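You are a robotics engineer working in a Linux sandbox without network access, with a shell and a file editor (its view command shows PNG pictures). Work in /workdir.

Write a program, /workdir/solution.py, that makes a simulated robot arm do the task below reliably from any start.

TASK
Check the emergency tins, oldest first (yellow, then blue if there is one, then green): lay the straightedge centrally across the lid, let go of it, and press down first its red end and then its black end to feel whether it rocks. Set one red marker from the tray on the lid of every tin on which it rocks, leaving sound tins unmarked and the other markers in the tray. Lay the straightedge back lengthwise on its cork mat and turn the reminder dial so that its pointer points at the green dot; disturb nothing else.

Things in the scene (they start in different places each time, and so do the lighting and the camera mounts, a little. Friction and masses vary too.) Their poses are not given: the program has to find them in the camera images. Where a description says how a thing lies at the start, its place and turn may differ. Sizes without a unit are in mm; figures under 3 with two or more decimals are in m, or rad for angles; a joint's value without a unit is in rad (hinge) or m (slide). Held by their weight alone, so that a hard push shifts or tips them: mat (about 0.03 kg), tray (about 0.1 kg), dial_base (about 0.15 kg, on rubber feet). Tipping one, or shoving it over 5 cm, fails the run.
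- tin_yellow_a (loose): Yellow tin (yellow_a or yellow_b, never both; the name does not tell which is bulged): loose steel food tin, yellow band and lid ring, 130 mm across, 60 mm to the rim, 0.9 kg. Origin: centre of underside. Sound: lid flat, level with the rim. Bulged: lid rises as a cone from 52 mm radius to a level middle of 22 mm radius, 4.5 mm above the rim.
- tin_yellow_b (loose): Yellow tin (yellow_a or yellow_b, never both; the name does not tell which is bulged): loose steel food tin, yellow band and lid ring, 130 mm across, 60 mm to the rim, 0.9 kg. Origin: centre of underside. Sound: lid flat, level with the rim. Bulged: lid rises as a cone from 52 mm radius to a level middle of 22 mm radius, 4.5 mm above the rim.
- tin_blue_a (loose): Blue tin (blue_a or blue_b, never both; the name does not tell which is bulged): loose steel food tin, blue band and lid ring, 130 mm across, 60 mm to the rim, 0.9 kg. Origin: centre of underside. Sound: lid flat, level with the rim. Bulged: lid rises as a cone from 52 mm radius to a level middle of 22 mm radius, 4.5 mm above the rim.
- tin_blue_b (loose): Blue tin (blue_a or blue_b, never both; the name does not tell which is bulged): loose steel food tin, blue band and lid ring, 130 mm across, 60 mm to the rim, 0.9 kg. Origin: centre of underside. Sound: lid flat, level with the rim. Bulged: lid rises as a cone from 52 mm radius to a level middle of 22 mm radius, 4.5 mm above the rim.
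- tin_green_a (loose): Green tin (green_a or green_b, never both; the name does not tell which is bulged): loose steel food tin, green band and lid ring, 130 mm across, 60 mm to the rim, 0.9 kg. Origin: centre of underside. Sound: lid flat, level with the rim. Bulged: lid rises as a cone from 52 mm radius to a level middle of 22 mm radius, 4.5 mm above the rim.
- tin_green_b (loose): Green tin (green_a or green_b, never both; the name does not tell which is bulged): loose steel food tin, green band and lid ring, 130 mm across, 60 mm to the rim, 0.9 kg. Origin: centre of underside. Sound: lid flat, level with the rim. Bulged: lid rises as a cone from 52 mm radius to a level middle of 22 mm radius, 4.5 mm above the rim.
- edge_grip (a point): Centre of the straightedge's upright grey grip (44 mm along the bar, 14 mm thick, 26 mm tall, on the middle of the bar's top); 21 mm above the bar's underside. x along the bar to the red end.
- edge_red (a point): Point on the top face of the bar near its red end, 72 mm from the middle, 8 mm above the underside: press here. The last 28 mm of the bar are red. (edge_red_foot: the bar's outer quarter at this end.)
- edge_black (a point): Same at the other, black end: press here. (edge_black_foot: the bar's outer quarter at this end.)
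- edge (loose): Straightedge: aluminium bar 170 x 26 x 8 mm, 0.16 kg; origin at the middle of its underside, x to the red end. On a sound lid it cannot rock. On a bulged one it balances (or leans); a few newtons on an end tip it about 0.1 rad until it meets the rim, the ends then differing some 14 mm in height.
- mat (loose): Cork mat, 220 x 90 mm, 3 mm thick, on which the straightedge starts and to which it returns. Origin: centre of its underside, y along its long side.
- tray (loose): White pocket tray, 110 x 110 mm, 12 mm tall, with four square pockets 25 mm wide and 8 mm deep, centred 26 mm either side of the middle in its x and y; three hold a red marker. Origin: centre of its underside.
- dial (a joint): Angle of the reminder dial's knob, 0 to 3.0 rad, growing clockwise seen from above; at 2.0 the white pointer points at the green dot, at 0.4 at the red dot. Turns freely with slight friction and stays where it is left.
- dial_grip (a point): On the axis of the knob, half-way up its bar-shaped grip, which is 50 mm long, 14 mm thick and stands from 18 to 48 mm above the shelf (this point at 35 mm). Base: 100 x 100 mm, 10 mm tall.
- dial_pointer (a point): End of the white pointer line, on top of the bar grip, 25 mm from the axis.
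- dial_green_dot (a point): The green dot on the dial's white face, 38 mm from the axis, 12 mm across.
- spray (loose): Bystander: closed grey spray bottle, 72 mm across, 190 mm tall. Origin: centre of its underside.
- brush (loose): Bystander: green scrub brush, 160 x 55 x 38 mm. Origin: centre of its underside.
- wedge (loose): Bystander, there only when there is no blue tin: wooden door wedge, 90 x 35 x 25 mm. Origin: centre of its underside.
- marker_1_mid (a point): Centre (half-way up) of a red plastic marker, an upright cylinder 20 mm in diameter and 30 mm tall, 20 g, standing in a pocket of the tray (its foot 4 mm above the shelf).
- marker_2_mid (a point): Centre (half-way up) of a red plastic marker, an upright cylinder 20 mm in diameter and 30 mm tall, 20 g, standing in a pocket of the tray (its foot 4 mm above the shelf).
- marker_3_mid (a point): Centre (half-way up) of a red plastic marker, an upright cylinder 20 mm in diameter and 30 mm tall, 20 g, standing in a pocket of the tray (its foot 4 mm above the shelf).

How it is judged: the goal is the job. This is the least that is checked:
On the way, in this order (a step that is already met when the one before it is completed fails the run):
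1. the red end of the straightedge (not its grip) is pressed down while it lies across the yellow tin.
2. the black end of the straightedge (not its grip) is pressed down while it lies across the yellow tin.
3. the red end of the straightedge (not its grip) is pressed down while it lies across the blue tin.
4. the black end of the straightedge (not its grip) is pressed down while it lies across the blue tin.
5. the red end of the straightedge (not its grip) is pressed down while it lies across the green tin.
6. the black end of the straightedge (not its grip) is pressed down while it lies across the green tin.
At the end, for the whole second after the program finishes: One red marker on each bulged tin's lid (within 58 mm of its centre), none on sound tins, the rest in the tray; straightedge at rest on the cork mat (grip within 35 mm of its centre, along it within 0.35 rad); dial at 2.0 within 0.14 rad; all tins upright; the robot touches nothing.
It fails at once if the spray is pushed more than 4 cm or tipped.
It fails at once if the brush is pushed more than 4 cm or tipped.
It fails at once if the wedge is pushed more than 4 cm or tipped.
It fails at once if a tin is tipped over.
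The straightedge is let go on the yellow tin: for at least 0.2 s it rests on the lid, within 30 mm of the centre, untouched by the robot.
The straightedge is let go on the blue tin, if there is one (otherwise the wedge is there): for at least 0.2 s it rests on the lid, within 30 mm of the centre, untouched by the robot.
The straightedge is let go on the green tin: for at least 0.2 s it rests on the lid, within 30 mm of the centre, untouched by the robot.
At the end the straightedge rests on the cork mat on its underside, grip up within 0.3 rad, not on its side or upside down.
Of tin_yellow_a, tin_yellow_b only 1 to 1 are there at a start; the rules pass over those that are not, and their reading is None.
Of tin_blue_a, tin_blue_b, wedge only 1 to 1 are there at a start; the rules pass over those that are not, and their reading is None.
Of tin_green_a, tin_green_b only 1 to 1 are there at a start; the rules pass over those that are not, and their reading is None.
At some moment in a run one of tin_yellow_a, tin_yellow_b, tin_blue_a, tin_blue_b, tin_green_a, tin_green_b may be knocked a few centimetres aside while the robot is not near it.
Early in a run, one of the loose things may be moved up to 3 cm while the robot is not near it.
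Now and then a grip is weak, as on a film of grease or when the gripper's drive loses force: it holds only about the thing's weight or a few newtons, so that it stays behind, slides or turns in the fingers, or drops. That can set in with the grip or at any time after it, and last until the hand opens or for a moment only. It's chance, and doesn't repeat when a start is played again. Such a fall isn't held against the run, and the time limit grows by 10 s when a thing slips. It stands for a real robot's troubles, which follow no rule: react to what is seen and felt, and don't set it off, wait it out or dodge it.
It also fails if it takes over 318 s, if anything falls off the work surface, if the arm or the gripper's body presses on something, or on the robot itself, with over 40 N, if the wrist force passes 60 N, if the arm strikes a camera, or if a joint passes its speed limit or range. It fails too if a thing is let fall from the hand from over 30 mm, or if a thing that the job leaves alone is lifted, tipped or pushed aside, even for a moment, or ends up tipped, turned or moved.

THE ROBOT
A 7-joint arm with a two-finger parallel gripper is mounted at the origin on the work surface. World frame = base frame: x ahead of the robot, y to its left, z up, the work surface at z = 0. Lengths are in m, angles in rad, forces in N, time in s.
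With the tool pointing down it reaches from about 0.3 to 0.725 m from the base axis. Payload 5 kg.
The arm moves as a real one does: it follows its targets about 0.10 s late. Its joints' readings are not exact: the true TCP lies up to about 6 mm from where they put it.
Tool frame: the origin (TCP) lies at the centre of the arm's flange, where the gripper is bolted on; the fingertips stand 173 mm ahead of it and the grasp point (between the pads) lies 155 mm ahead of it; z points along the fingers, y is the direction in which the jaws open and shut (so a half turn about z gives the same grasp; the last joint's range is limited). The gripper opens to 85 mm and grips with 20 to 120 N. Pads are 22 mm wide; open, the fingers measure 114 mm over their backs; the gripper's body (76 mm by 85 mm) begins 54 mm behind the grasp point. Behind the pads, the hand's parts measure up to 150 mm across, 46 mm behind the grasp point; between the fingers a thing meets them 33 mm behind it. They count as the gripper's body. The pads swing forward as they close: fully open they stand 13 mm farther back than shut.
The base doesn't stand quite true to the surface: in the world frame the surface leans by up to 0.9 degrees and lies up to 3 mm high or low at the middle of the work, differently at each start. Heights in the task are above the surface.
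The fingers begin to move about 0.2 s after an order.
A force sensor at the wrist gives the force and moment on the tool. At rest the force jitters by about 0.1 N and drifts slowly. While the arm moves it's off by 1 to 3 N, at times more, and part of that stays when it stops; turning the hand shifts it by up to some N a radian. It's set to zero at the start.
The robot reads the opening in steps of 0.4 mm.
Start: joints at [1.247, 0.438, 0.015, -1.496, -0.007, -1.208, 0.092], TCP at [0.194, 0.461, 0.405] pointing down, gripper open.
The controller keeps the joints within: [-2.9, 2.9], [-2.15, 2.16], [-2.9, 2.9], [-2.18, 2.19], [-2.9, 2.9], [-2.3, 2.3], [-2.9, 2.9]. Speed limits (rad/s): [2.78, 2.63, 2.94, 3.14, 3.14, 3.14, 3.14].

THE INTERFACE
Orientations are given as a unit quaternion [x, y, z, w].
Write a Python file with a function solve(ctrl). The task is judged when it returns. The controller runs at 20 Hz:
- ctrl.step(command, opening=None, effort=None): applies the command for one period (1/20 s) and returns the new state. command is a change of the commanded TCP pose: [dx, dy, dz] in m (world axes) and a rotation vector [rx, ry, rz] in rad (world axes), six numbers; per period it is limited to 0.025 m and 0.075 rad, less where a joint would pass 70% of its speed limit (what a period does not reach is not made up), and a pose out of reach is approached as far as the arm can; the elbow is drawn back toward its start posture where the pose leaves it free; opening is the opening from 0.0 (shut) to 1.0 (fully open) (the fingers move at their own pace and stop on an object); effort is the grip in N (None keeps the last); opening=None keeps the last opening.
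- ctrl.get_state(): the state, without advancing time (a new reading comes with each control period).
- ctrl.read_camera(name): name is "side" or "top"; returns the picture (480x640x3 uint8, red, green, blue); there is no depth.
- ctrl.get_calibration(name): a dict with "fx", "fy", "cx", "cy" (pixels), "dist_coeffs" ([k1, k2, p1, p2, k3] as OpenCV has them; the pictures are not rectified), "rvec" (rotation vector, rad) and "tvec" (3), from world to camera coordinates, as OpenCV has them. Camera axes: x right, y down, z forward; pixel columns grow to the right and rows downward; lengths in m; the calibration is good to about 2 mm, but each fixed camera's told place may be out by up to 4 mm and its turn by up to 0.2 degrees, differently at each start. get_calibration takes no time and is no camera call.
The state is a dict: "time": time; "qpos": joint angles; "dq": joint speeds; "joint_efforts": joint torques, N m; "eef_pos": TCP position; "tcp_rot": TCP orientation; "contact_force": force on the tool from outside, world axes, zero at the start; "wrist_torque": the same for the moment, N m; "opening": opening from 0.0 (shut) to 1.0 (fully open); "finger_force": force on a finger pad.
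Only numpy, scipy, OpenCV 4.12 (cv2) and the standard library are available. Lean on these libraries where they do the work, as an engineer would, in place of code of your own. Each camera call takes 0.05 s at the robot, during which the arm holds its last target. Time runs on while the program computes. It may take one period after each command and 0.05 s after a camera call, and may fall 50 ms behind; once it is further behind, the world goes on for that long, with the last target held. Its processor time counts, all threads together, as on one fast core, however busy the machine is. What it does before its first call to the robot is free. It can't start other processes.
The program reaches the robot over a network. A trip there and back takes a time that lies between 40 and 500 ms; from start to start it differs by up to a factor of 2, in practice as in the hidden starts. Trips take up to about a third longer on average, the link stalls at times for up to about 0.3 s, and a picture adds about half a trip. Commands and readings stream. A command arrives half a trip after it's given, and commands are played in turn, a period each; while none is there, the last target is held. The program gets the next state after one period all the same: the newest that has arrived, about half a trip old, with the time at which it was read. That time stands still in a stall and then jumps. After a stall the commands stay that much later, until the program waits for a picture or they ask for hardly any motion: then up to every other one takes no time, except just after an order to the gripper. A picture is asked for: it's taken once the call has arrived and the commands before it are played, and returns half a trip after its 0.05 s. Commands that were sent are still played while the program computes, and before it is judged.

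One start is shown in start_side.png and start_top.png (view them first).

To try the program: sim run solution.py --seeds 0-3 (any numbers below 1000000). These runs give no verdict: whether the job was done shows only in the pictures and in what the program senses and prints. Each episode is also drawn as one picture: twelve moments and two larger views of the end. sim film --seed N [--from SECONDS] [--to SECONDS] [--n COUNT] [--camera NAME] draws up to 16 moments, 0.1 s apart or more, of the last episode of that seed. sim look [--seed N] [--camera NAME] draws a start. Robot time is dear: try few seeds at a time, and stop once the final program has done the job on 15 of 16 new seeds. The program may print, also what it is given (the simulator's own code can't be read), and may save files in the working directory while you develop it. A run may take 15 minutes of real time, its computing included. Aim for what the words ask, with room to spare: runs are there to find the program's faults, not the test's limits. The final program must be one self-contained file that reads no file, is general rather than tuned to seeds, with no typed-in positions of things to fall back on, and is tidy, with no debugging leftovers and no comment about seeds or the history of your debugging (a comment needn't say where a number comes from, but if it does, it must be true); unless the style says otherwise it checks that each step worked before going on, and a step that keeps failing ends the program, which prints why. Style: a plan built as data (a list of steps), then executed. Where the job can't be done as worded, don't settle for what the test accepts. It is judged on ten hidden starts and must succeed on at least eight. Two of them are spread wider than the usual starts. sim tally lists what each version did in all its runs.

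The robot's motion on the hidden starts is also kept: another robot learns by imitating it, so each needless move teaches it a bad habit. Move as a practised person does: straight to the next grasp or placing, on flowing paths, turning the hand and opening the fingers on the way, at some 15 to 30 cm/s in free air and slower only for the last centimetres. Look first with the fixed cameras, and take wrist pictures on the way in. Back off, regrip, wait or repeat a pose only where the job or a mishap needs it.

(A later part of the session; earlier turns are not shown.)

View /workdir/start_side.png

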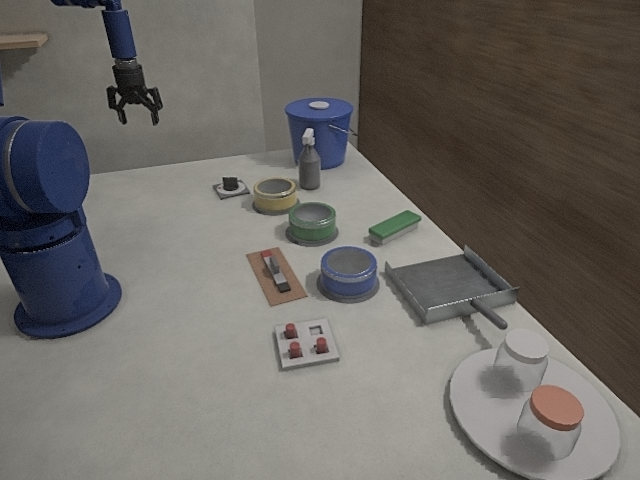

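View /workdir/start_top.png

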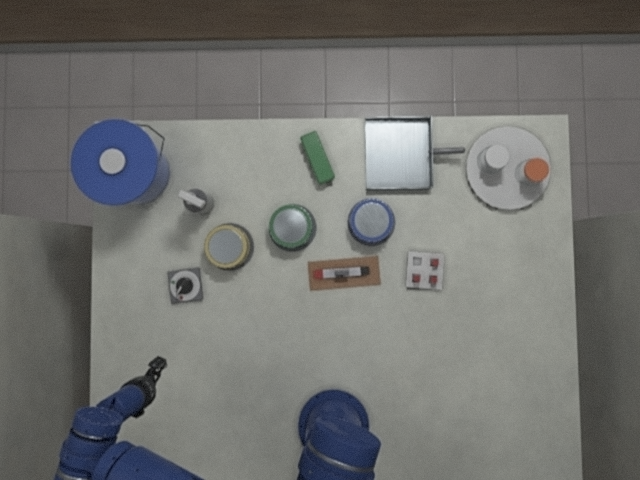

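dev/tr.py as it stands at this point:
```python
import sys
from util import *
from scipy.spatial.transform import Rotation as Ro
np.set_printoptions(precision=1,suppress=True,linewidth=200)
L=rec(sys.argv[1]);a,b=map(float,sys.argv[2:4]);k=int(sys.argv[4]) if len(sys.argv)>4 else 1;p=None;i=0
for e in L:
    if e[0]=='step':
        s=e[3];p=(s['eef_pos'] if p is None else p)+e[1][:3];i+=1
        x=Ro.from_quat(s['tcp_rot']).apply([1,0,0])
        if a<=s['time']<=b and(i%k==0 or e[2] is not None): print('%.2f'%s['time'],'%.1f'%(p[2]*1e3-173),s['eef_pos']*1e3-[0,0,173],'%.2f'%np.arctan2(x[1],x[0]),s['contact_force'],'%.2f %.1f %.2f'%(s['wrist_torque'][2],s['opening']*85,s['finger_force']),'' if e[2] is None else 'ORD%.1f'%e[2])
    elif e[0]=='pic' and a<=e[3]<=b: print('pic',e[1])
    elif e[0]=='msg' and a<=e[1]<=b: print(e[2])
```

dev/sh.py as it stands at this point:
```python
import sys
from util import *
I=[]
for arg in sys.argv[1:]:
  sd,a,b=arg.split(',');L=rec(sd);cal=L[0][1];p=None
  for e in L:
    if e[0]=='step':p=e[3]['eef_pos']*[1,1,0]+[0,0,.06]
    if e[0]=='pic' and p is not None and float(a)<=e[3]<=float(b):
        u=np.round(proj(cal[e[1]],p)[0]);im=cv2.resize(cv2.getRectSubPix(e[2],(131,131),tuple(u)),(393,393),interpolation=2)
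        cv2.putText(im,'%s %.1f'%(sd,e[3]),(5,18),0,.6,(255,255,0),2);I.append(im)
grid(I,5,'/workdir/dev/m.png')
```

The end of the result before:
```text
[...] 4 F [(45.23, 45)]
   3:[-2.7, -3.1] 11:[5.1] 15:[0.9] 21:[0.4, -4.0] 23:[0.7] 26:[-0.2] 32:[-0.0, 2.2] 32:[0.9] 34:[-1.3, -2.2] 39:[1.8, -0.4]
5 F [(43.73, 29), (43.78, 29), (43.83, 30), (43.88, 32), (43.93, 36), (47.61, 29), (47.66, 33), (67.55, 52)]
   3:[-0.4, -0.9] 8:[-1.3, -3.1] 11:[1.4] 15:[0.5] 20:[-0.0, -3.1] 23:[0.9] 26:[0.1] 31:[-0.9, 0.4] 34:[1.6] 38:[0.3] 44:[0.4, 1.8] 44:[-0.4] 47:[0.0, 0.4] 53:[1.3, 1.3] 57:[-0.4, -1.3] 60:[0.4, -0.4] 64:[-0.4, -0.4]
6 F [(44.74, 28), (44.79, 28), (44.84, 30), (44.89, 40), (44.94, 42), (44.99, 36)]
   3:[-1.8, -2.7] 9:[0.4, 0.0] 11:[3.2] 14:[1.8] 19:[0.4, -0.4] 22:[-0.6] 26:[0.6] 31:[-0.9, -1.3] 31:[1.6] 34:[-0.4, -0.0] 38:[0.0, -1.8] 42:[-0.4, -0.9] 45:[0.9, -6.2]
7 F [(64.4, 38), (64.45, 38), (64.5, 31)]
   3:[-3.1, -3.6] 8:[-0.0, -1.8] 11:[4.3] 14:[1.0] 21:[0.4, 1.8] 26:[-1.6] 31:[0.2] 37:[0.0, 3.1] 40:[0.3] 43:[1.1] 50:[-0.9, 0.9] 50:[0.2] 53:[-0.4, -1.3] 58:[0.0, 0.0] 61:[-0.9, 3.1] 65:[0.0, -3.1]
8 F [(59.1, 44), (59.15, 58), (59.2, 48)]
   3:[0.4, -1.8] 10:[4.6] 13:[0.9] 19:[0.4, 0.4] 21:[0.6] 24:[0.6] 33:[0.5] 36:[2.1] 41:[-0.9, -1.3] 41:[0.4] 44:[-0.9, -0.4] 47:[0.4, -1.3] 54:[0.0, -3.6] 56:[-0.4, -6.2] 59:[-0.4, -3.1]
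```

```bash
cd /workdir/dev; (python3 tr.py 3 41.6 43;echo; python3 tr.py 4 43.4 46 2;echo; python3 tr.py 5 65.6 68 2; echo; python3 tr.py 8 56.6 59.6 2; echo; python3 tr.py 8 44.8 46 2;echo; python3 tr.py 7 17.5 26.9 5)|tr -s ' '; python3 sh.py 3,8.4,8.8 3,19.4,19.7 8,41.6,42 8,46,48 8,56,70 6,42,47 7,65.5,67
```

View /workdir/dev/m.png

```text
41.65 92.4 [496.3 117.8 107. ] 1.66 [-0.5 -0.6 -3.1] 0.01 12.5 31.45 
41.69 82.8 [485.5 118.1 105.7] 1.64 [-2.8 -1. -2.6] 0.00 12.5 31.45 
41.74 71.6 [473.6 118.5 102.7] 1.63 [-1.7 -1.4 -1.9] 0.00 12.5 31.46 
41.79 60.3 [463.3 118.9 97.6] 1.61 [-0.4 -1.1 -1.1] -0.00 12.5 31.46 
41.84 50.0 [454.3 119.3 90.1] 1.59 [-1.5 -2.4 -2.5] 0.02 12.5 31.44 
41.90 41.5 [445.6 119.8 80.1] 1.58 [-0.8 -0.8 -0.3] -0.00 12.5 31.45 
41.95 35.3 [439.3 120.1 70.3] 1.56 [ 1.2 1. -1. ] 0.01 12.5 31.45 
41.99 31.0 [434.9 120.2 61.8] 1.55 [-1. 0.7 -2.1] 0.00 12.5 31.44 
42.05 28.2 [430.3 120.2 50.7] 1.54 [-1.7 -0.4 -1.2] -0.01 12.5 31.44 
42.10 26.4 [427.9 120.1 43. ] 1.54 [-0.3 0.4 -2.3] 0.00 12.5 31.43 
42.15 25.1 [427. 120. 37.3] 1.54 [ 0.4 0.9 -2.6] -0.00 12.5 31.43 
42.19 24.4 [427.1 120. 33.9] 1.53 [-0.2 0.1 -2.6] -0.00 12.5 31.44 
42.24 24.0 [427.6 120. 31.3] 1.53 [-8. 1.6 61.9] 0.01 12.5 38.71 

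43.41 40.2 [ 510.3 -421.8 45.3] -0.59 [-0.3 -0.6 0.2] 0.01 15.1 0.51 
43.51 39.6 [ 510.4 -422.3 45.1] -0.70 [-1. 0.6 2.7] 0.02 15.1 1.82 
43.61 39.0 [ 510.6 -422.2 44.3] -0.81 [-0.1 0.3 3.4] 0.04 15.1 1.90 
43.71 38.4 [ 510.7 -422.2 43.6] -0.93 [1. 1.5 3.1] 0.04 15.1 1.91 
43.81 37.8 [ 510.8 -422.3 43. ] -1.04 [1.6 1.8 2.8] 0.03 15.1 1.90 
43.91 37.2 [ 510.9 -422.3 42.4] -1.15 [1.5 0.8 1.6] 0.04 15.1 1.91 
44.01 36.6 [ 511. -422.4 41.7] -1.26 [1.6 2.1 4.1] 0.03 15.1 1.91 
44.11 36.0 [ 511. -422.5 41.1] -1.37 [1.5 2.1 3.9] 0.03 15.1 1.92 
44.21 35.4 [ 511.1 -422.6 40.5] -1.48 [-0.1 0.4 3. ] 0.04 15.1 1.95 
44.31 34.8 [ 511. -422.7 39.9] -1.59 [-1.2 1.5 2. ] 0.02 15.1 1.99 
44.41 34.3 [ 511. -422.9 39.2] -1.70 [-1.2 1.7 3.3] 0.03 15.1 2.05 
44.51 34.1 [ 511. -423. 38.6] -1.81 [-0.5 1.4 4.1] 0.03 15.1 1.98 
44.61 34.0 [ 510.9 -423. 38.1] -1.88 [2.2 0.5 2.6] 0.02 15.1 1.61 
44.66 34.0 [ 510.9 -423.1 38.1] -1.91 [2.2 0.2 2. ] 0.03 15.1 1.54 ORD0.0
pic side
pic top
45.02 34.0 [ 513.3 -421.3 37. ] -1.93 [-1.6 3.1 15.2] -0.00 13.3 31.89 
45.08 34.0 [ 513.3 -421.3 37. ] -1.93 [-1.6 2.9 14.9] 0.00 13.3 31.88 ORD0.4
45.12 34.0 [ 513.3 -421.3 37. ] -1.93 [-0.1 5.6 14.6] -0.00 13.3 31.85 
45.23 34.0 [ 513.8 -421.3 36.6] -1.93 [-10.1 15.3 44.6] -0.02 13.3 35.90 

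65.60 30.7 [ 331.4 -355.8 33. ] -0.59 [-0.4 0.3 1.4] -0.01 15.1 0.48 
65.70 30.1 [ 330.8 -354.9 33.2] -0.68 [-0.7 -1.7 -1.1] -0.00 15.1 0.56 
65.80 29.5 [ 330.3 -355.8 33.2] -0.77 [ 0.5 -0.6 2.1] 0.01 15.1 1.28 
65.90 28.9 [ 330.6 -356.4 32.5] -0.87 [0.7 0.8 3.3] 0.02 15.1 1.64 
66.00 28.3 [ 330.9 -356.6 31.6] -0.96 [-1.6 -0.1 3. ] 0.02 15.1 1.84 
66.10 27.7 [ 330.9 -356.7 31. ] -1.06 [0.2 0.4 2.9] 0.02 15.1 1.77 
66.20 27.1 [ 330.9 -356.8 30.5] -1.15 [-0.3 0.6 3.3] 0.01 15.1 1.76 
66.30 26.5 [ 330.9 -356.8 29.8] -1.25 [1.5 0.3 2.6] 0.01 15.1 1.77 
66.40 25.9 [ 330.9 -356.8 29.2] -1.34 [ 0.1 -0.8 3.8] 0.01 15.1 1.77 
66.50 25.3 [ 330.8 -356.9 28.6] -1.44 [-1.4 -0.5 3.9] 0.01 15.1 1.77 
66.60 24.7 [ 330.8 -356.9 27.9] -1.53 [ 0.9 -0.9 4.1] 0.02 15.1 1.78 
66.70 24.1 [ 330.7 -356.9 27.3] -1.63 [ 1.6 -0.7 4. ] 0.01 15.1 1.79 
66.80 23.5 [ 330.7 -356.9 26.7] -1.72 [ 0.9 -0.5 4.6] 0.01 15.1 1.80 
66.90 23.1 [ 330.6 -356.9 26. ] -1.81 [ 0.8 -0.3 3.6] 0.01 15.1 1.75 
67.00 23.0 [ 330.5 -357. 25.5] -1.89 [ 2. -0.3 2.1] -0.00 15.1 1.39 
67.10 23.0 [ 330.5 -357. 25.2] -1.93 [ 1.1 -1. 2. ] 0.02 15.1 1.37 ORD0.0
pic side
pic top
green: moved by 51 mm
67.45 23.0 [ 331.1 -356.8 24.7] -1.94 [ 3.9 -1.6 18.3] 0.01 13.3 32.14 ORD0.4
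67.55 23.0 [ 331.3 -357. 24.4] -1.94 [ 6.3 5.4 51.8] -0.01 13.3 36.37 

56.68 40.6 [452.9 332.2 40.1] 0.02 [-0. 0.8 0.1] -0.02 37.9 0.00 
56.78 40.0 [452.6 332.4 39.4] 0.03 [ 0.2 0.2 -0.1] -0.01 26.1 0.00 
56.88 39.4 [452.7 332.5 38.8] 0.02 [-0.1 1.1 1. ] -0.00 15.1 0.44 
56.98 38.8 [452.7 332.4 38.5] 0.01 [-0.2 0.9 -0.6] 0.00 15.1 0.24 
57.08 38.2 [452.7 332.5 38.5] -0.02 [0.4 1.2 0.1] 0.00 15.1 0.26 
57.18 37.6 [451.5 332.2 39.1] -0.11 [ 0.4 -0.4 -1. ] 0.00 15.1 0.56 
57.28 37.0 [452.5 331.6 40.8] -0.22 [ 1. 0.6 -2.1] -0.01 15.1 0.50 
57.38 36.4 [453.4 331.5 40.7] -0.34 [-0.4 0.4 2.9] 0.04 15.1 1.84 
57.48 35.8 [453.6 331.8 39.6] -0.45 [ 0. -1.4 2.9] 0.03 15.1 1.79 
57.58 35.2 [453.8 332. 38.8] -0.57 [-1.2 -0.7 2.8] 0.03 15.1 1.83 
57.68 34.6 [454. 332.2 38.2] -0.68 [ 0.2 -0.3 4.1] 0.04 15.1 1.93 
57.78 34.0 [454.1 332.3 37.7] -0.80 [0.7 2.5 4.8] 0.04 15.1 1.98 
57.88 33.4 [454.2 332.3 37.1] -0.92 [2.8 1. 4.5] 0.05 15.1 2.04 
57.98 32.8 [454.2 332.3 36.5] -1.03 [1.8 2.1 3.5] 0.04 15.1 2.02 
58.08 32.2 [454.3 332.2 35.9] -1.15 [2.1 2.4 2.7] 0.05 15.1 2.00 
58.18 31.6 [454.3 332.1 35.2] -1.27 [1.5 3.2 3.2] 0.05 15.1 1.99 
58.28 31.0 [454.3 332. 34.6] -1.38 [2.7 0.7 1.7] 0.05 15.1 1.98 
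58.38 30.5 [454.4 331.9 34. ] -1.50 [2.2 3.4 3.8] 0.04 15.1 1.95 
58.48 30.2 [454.4 331.7 33.3] -1.61 [1.7 4.3 3.5] 0.02 15.1 1.78 
58.58 30.2 [454.4 331.5 32.7] -1.68 [0.7 2. 3.1] 0.05 15.1 1.59 
58.63 30.2 [454.4 331.4 32.6] -1.70 [0.7 2.2 1.8] 0.04 15.1 1.50 ORD0.0
pic side
pic top
spray: moved by 133 mm
58.95 30.2 [453.5 333. 31.7] -1.72 [ 2. 2.5 18.5] 0.00 13.3 32.15 
59.00 30.2 [453.5 333. 31.7] -1.72 [ 2.2 2.5 18.5] 0.02 13.3 32.26 ORD0.4
59.05 30.2 [453.6 333. 31.7] -1.72 [-1.4 5.8 21.9] 0.02 13.3 32.91 
59.15 30.2 [453.9 333.4 31.3] -1.72 [-11.9 0.6 57.6] -0.02 13.3 37.06 
59.25 30.2 [453.8 333.6 30.8] -1.72 [0.4 0.5 0.6] 0.01 18.0 0.00 
59.35 30.2 [452.3 333. 28.8] -1.72 [0.7 0.8 0.7] 0.01 32.8 0.00 
pic side
59.59 30.6 [452.7 332.6 30.2] -1.72 [ 0. 0.9 -0.2] 0.01 37.9 0.00 

44.80 22.8 [ 492.7 -279.4 23.8] 1.38 [0.6 0.1 0.3] 0.01 37.9 0.00 
pic side
45.03 22.8 [ 492.6 -279.1 23. ] 1.38 [-0.1 -0.1 0.1] -0.01 37.9 0.00 ORD0.0
pic side
pic top
45.40 22.8 [ 492.7 -279. 23. ] 1.38 [-0.3 0.5 5.4] 0.01 18.8 27.26 
45.50 24.8 [ 492.7 -279. 23. ] 1.38 [0.1 0.4 6.5] -0.01 18.8 27.38 
45.60 34.8 [ 492.6 -279. 22.9] 1.38 [-0. 0.2 -0.3] 0.00 18.8 23.07 
45.70 52.7 [ 492.2 -278.7 24.1] 1.38 [ 1.5 0.3 -1.6] -0.00 19.9 1.07 
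45.80 70.5 [ 489.4 -277.2 34.7] 1.38 [-1.2 1.5 -0.5] -0.01 19.9 0.41 
45.90 84.3 [ 489.6 -277.1 54.8] 1.37 [1.2 0.2 1.9] 0.02 9.9 0.00 
mark green: it slipped out of the fingers
45.95 84.7 [ 490.4 -275.3 64.9] 1.37 [ 1.1 -2.3 2.1] 0.01 2.2 0.00 ORD0.4
46.00 86.3 [ 492.4 -270. 74. ] 1.36 [-0.4 -1.6 1.1] 0.01 0.0 0.00 

17.61 110.2 [522.1 -71.4 113.1] 2.05 [ 0.2 -0.6 -2. ] -0.01 13.3 31.23 
17.86 104.0 [ 491.9 -134.1 112.4] 2.05 [-1. -0.4 -3.4] -0.00 13.3 31.23 
18.11 90.9 [ 473.5 -174.6 106.3] 2.04 [-0.5 -0.8 -1.8] -0.01 13.3 31.23 
18.36 89.6 [ 473. -174.4 90.9] 2.05 [-1. 0.5 -2.3] 0.01 13.3 31.20 
18.61 88.5 [ 473.5 -173.5 90. ] 2.05 [-0. -0.1 -2. ] 0.01 13.3 31.21 
18.86 88.5 [ 473.7 -173.6 89.9] 2.05 [-0. 0.1 -1.3] -0.00 13.3 31.21 
19.11 87.5 [ 473.4 -173.5 88.8] 2.05 [ 0.1 -0.2 -2. ] 0.01 13.3 31.21 
19.36 86.6 [ 473.6 -173.6 87.9] 2.05 [ 0.1 0.3 -1.8] 0.01 13.3 31.21 
19.61 85.7 [ 473.3 -173.5 86.8] 2.05 [-0.2 0.3 -2. ] -0.00 13.3 31.21 
19.86 84.7 [ 473.4 -173.5 85.9] 2.05 [-0. 0.5 -2.1] -0.01 13.3 31.22 
20.11 83.7 [ 473.5 -173.6 85. ] 2.05 [-0.2 0.4 -1.6] 0.00 13.3 31.19 
pic side
20.49 85.5 [ 473.5 -173.6 84.7] 2.05 [1.3 0.8 8.8] -0.01 13.3 32.69 ORD0.4
20.54 85.5 [ 473.5 -173.6 84.7] 2.05 [1.2 0.8 8.6] -0.01 13.3 32.67 
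20.79 85.5 [ 473.5 -173.5 84.6] 2.05 [0.1 0.4 0.1] 0.00 21.4 0.00 
pic side
laid blue 0.39 [ 2.5 -4.7 0. ] [ 2.9 -3.8 64.4]
21.23 85.7 [ 473.2 -173.7 84.8] 2.05 [-0.3 0.2 0.1] 0.00 37.9 0.00 
21.48 89.2 [ 471.3 -168.8 84.7] 2.05 [-0.9 -0.9 0.2] 0.00 37.9 0.00 
21.57 90.3 [ 464.3 -159. 85.9] 2.05 [-0.2 0.2 -1.7] -0.01 37.9 0.00 ORD0.0
21.73 90.6 [ 455.9 -140.7 90.9] 2.05 [ 0.3 -1.5 -0.7] 0.01 37.9 0.00 
21.98 88.1 [ 445.1 -117.9 91.3] 2.05 [-0.7 1.2 0.1] 0.01 14.7 0.00 
22.23 81.6 [ 440.6 -108.8 88.5] 2.05 [-0.6 0.9 0.1] 0.00 0.0 0.00 
22.48 80.6 [ 440.6 -109.2 83.4] 2.05 [-0.2 -0.5 0.6] 0.01 0.0 0.00 
22.73 80.0 [ 439.9 -109.8 81.2] 2.05 [ 0. 0.3 -0.1] 0.01 0.0 0.00 
22.98 79.8 [ 439.9 -109.6 80.7] 2.05 [-0.4 -0.2 -0. ] -0.00 0.0 0.00 
23.23 78.9 [ 439.8 -109.2 79.9] 2.05 [-0.4 0.7 0.2] -0.01 0.0 0.00 
23.48 78.0 [ 440. -109.2 79. ] 2.05 [-0.4 0.2 -0.3] 0.01 0.0 0.00 
23.73 77.3 [ 440. -109.2 78.3] 2.05 [-0.2 0.1 -0.1] -0.00 0.0 0.00 
23.98 76.5 [ 440.1 -109.2 77.6] 2.05 [-0.1 0.1 -0.4] -0.01 0.0 0.00 
24.23 75.8 [ 440.1 -109.3 76.9] 2.05 [-0.1 0.1 -0.1] 0.01 0.0 0.00 
24.48 75.2 [ 440.2 -109.3 76.2] 2.05 [-0.4 -0.1 -0.2] -0.00 0.0 0.00 
24.73 74.5 [ 440.3 -109.3 75.6] 2.05 [-0.5 0.1 0.7] 0.01 0.0 0.38 
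24.98 74.0 [ 440.3 -109.2 75. ] 2.05 [-0.4 0.8 1.5] -0.01 0.0 0.61 
25.23 73.4 [ 440.4 -109.3 74.5] 2.05 [-0.5 0.8 1.6] 0.02 0.0 0.66 
25.48 72.9 [ 440.4 -109.3 73.9] 2.05 [-0.5 0.9 1.9] 0.00 0.0 0.68 
25.73 72.4 [ 440.5 -109.3 73.4] 2.05 [-0.6 0.8 1.8] 0.01 0.0 0.70 
25.98 71.9 [ 440.5 -109.3 73. ] 2.05 [-0.7 1.1 1.5] -0.02 0.0 0.72 
26.23 71.2 [ 440. -109.4 72.3] 2.05 [-0.5 0.2 1.3] 0.01 0.0 0.63 
26.48 70.5 [ 440.2 -109.2 71.5] 2.05 [-0.1 0. 1.2] -0.00 -0.0 0.59 
26.73 71.3 [ 440.3 -109.1 71. ] 2.05 [-1.7 0.1 8.8] -0.01 -0.0 4.43
```

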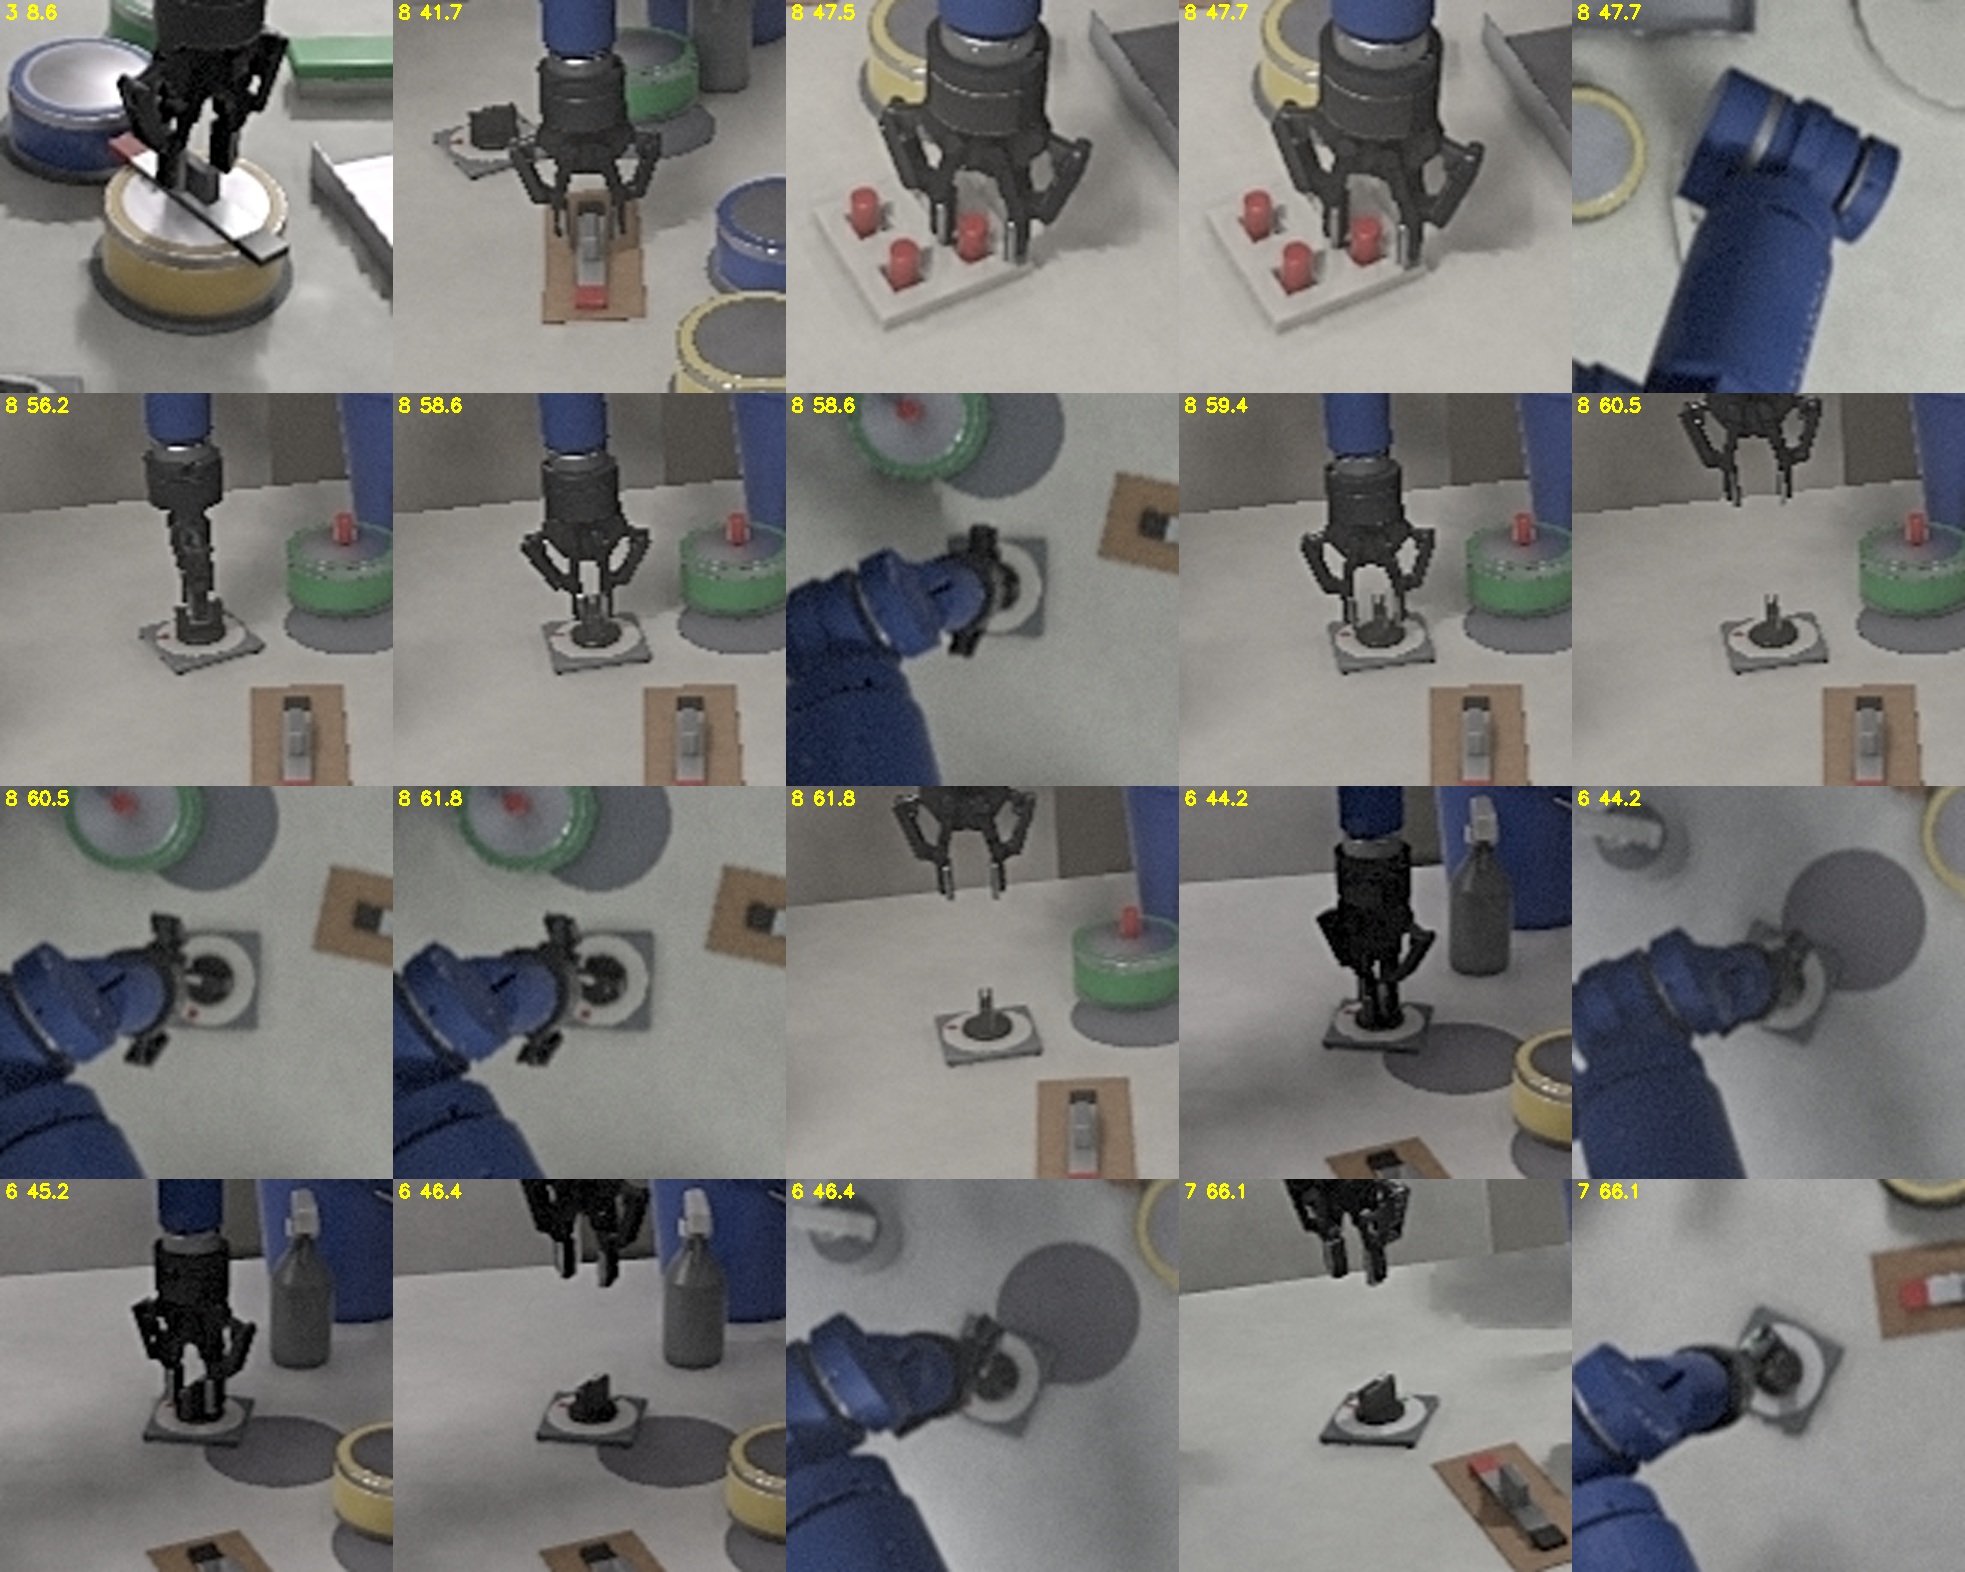

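```bash
cd /workdir/dev; (python3 tr.py 3 39.6 41.7;echo; python3 tr.py 5 43.2 44.1;echo;python3 tr.py 5 46.6 47.9)|tr -s ' '; cd ..; sim film --seed 3 --from 40 --to 42.3 --n 6
```

```text
39.64 87.6 [708.2 59.3 86.6] 1.90 [ 0.2 0.8 -0.3] 0.00 3.7 0.00 
39.70 87.3 [705.1 67.3 87.9] 1.90 [-1.5 -0.6 0.2] 0.01 12.2 0.00 
39.74 87.0 [703.1 73.3 88.1] 1.90 [-1.7 0.5 -0.1] -0.00 18.0 0.00 
39.80 86.8 [700.3 81.3 87.9] 1.91 [-0.9 0.1 -0.7] 0.00 26.9 0.00 
39.84 86.5 [698.3 86.7 87.7] 1.91 [-1.5 -0.1 -1.4] -0.00 33.1 0.00 
39.90 86.3 [695.6 94.2 87.5] 1.91 [-0.9 0.1 -0.4] 0.00 37.9 0.00 
39.95 86.1 [693.4 100.5 87.2] 1.91 [-0.4 0.1 -0.7] -0.00 37.9 0.00 
39.99 86.0 [691.7 105.6 87.1] 1.91 [-0.2 0.2 0.9] 0.01 37.9 0.00 
40.05 86.0 [689.5 111.9 86.9] 1.91 [-0.5 0.5 0. ] -0.00 37.9 0.00 
40.10 86.0 [688.2 116.1 86.8] 1.91 [-0.5 -0. -1.1] 0.00 37.9 0.00 
40.14 86.0 [687.5 118.3 86.8] 1.91 [-0.3 -0.2 -0.5] -0.00 37.9 0.00 ORD0.0
pic side
40.35 86.0 [687.3 119.2 86.9] 1.91 [-0.3 -0.2 -0.5] 0.00 37.9 0.00 
40.40 86.0 [687.3 119.2 86.9] 1.91 [-0.2 -0.2 -0.5] -0.01 33.1 0.00 
40.44 86.0 [687.4 119.2 86.9] 1.91 [-0.1 -0.2 -0.6] -0.00 27.3 0.00 
40.50 86.0 [687.4 119.2 86.9] 1.91 [-0.2 -0.3 -0.4] 0.01 18.4 0.32 
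40.55 86.0 [687.4 119.2 87. ] 1.91 [ 0.7 -0. 3.4] 0.03 13.3 30.91 
40.59 86.3 [687.4 119.2 87. ] 1.91 [-0.3 -0.1 7.4] -0.01 13.3 31.53 
40.65 87.9 [687.4 119.2 87. ] 1.91 [-0.5 -0.1 9.1] 0.01 13.3 31.83 
40.69 91.4 [687.4 119.2 87. ] 1.91 [-0.5 -0.1 8.9] 0.01 13.3 31.83 
40.74 96.2 [687.4 119.2 86.9] 1.91 [ 0. -0. 0.4] -0.01 13.3 30.69 
40.80 101.2 [687.3 119.4 87.3] 1.91 [-0.3 0.1 -1.4] -0.01 13.6 9.45 
40.85 105.1 [687.3 119.7 89.4] 1.90 [0.3 1.3 0. ] -0.00 13.6 4.85 
40.89 107.0 [686.3 119.7 92.3] 1.90 [ 1.2 0.8 -0.1] 0.00 14.0 4.10 
40.94 107.6 [682. 118.8 96.2] 1.89 [4.1 1.3 0.5] 0.00 14.0 3.67 
40.99 107.7 [674.6 117.4 99.7] 1.88 [ 1.1 -0.5 -0.5] -0.01 12.5 31.84 
41.05 107.7 [663.3 116.3 102.6] 1.86 [-0.2 0.1 -2. ] -0.00 12.5 31.45 
41.09 107.7 [652.8 115.6 104.1] 1.85 [-1.4 0.5 -1.7] 0.01 12.5 31.45 
41.14 107.7 [638.7 114.7 105.6] 1.83 [ 1.1 -0.2 -0.4] 0.01 12.5 31.44 
41.19 107.7 [624.3 114.3 107.1] 1.82 [ 0.6 -0.5 -0.5] -0.00 12.5 31.45 
41.24 107.7 [610. 114.4 108.3] 1.80 [ 0.8 -0.5 0.4] -0.01 12.5 31.45 
41.29 107.6 [596. 114.9 109.1] 1.78 [ 1.2 -1.6 0.9] -0.01 12.5 31.45 
41.35 107.5 [579.8 115.7 109.4] 1.76 [ 1. -2.9 -0.3] -0.01 12.5 31.45 
41.39 107.2 [568.2 116.2 109.3] 1.75 [-1.2 -2. -2. ] -0.00 12.5 31.45 
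41.45 106.8 [551.8 116.7 109. ] 1.73 [-1.8 -3.1 -2.7] 0.01 12.5 31.45 
41.50 106.0 [537.8 117.1 108.6] 1.71 [-0.3 0.5 -2.2] 0.01 12.5 31.45 
41.54 103.9 [526.1 117.3 108.4] 1.70 [-1. 2.2 -1.7] 0.00 12.5 31.45 
41.59 99.5 [512.2 117.5 107.9] 1.68 [ 0.9 1.1 -1. ] -0.01 12.5 31.45 
41.65 92.4 [496.3 117.8 107. ] 1.66 [-0.5 -0.6 -3.1] 0.01 12.5 31.45 
41.69 82.8 [485.5 118.1 105.7] 1.64 [-2.8 -1. -2.6] 0.00 12.5 31.45 

43.21 23.5 [522.9 4.4 24.6] 1.48 [ 0.1 -0.2 -1.8] 0.00 13.3 29.85 
43.26 23.2 [522.9 4.4 24.4] 1.48 [-0.2 -0.1 -1.7] 0.02 13.3 29.85 
43.31 23.0 [522.9 4.4 24.2] 1.48 [ 0. -0.6 -1.8] 0.02 13.3 29.85 
43.36 22.7 [522.9 4.4 24. ] 1.48 [ 0. -0.1 -1.7] 0.01 13.3 29.85 
43.41 22.4 [522.9 4.4 23.7] 1.48 [-0.2 -0.2 -2. ] 0.01 13.3 29.85 
43.46 22.2 [523. 4.4 23.4] 1.48 [-0.1 -0.1 -1.7] 0.01 13.3 29.87 
43.51 21.9 [523. 4.4 23.2] 1.48 [ 0. -0.2 4.3] 0.00 13.3 30.70 
43.56 24.0 [523. 4.4 23.1] 1.48 [-3.4 2.2 18.5] 0.01 13.3 32.50 
pic side
43.73 24.0 [523.1 4.4 23.1] 1.48 [-8.6 3. 28.6] -0.00 13.3 33.91 ORD0.4
43.78 24.0 [523.1 4.4 23.1] 1.48 [-8.9 3.3 29. ] 0.01 13.3 33.94 
43.83 24.0 [523.1 4.4 23.1] 1.48 [-9.3 3.6 29.6] 0.01 13.3 34.05 
43.88 24.0 [523.1 4.4 23.1] 1.48 [-10.7 3.6 32.3] 0.01 13.3 34.40 
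43.93 24.0 [523.1 4.4 23.1] 1.48 [-12.7 3.7 36.5] 0.02 13.3 34.94 
43.98 24.0 [523.2 4.4 23. ] 1.48 [ 1.4 -0.2 1.1] 0.01 19.1 0.00 
44.03 24.0 [523.1 4.4 22.8] 1.48 [-0.2 -0.1 0.6] -0.00 26.5 0.00 
44.08 24.0 [522.9 4.4 22.6] 1.48 [-0. -0.4 0.3] 0.01 33.9 0.00 
pic side

46.61 30.6 [424.7 462.2 47. ] 0.98 [ 1.4 0.3 -0.7] -0.01 37.9 0.00 
46.66 29.0 [424.5 462.6 41.2] 0.98 [ 0.2 -0.2 -0.6] 0.02 37.9 0.00 
46.71 28.1 [423.8 462.4 36.3] 0.98 [ 0.2 -0.3 -0.6] 0.01 37.9 0.00 
46.76 27.5 [423.3 462.2 32.7] 0.98 [ 0.7 0.4 -0.4] -0.01 37.9 0.00 
46.81 27.3 [423.2 462. 30.5] 0.98 [ 0.3 -0.3 -0. ] 0.01 37.9 0.00 
46.86 27.3 [423.4 462. 29.4] 0.98 [ 0.1 -0.1 -0.1] 0.00 37.9 0.00 
46.91 27.3 [423.8 461.9 29. ] 0.98 [ 0.7 -0.1 -0.1] 0.00 37.9 0.00 
46.96 27.3 [424.1 461.8 28.6] 0.98 [0.4 0. 0.2] -0.00 37.9 0.00 
pic side
47.13 27.3 [424.3 461.4 27.4] 0.98 [ 0.1 0. -0. ] 0.02 37.9 0.00 
47.18 27.3 [424.2 461.4 27.3] 0.98 [ 0.1 -0.1 -0.1] -0.01 37.9 0.00 ORD0.0
pic side
47.36 27.3 [424.2 461.3 26.8] 0.98 [ 0.1 0.2 -0.3] 0.00 37.9 0.00 
47.41 27.3 [424.1 461.3 26.6] 0.98 [ 0.2 0.3 -0.3] -0.00 35.7 0.00 
47.46 27.3 [424.1 461.3 26.5] 0.98 [ 0.4 0.2 -0.2] -0.00 28.4 0.00 
47.51 27.3 [424.2 461.3 26.3] 0.98 [0.2 0.4 0.2] -0.00 21.0 0.00 
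47.56 27.3 [424.2 461.3 26.3] 0.98 [-3. 0.1 21.4] 0.01 18.8 28.15 
47.61 27.7 [424.3 461.4 26.2] 0.98 [-6.1 -2.6 28.7] -0.00 18.8 28.83 
47.66 29.3 [424.4 461.5 26.1] 0.98 [-7.7 -4.2 32.9] -0.00 18.8 29.21 
47.71 33.0 [424.4 461.5 26.2] 0.98 [-6. -3.8 23.6] 0.00 18.8 28.41 
47.76 39.3 [424.4 461.4 26.4] 0.98 [-0.4 -1.2 3.2] -0.01 18.8 27.20 
47.81 47.7 [424.4 461.5 27.2] 0.98 [ 0.2 -0.9 -1.1] -0.01 18.8 27.32 
47.86 57.0 [424.4 461.7 29.8] 0.98 [ 0.7 2. -1.6] 0.01 18.8 27.33 
picture: /workdir/pics/part_0_3.png
```

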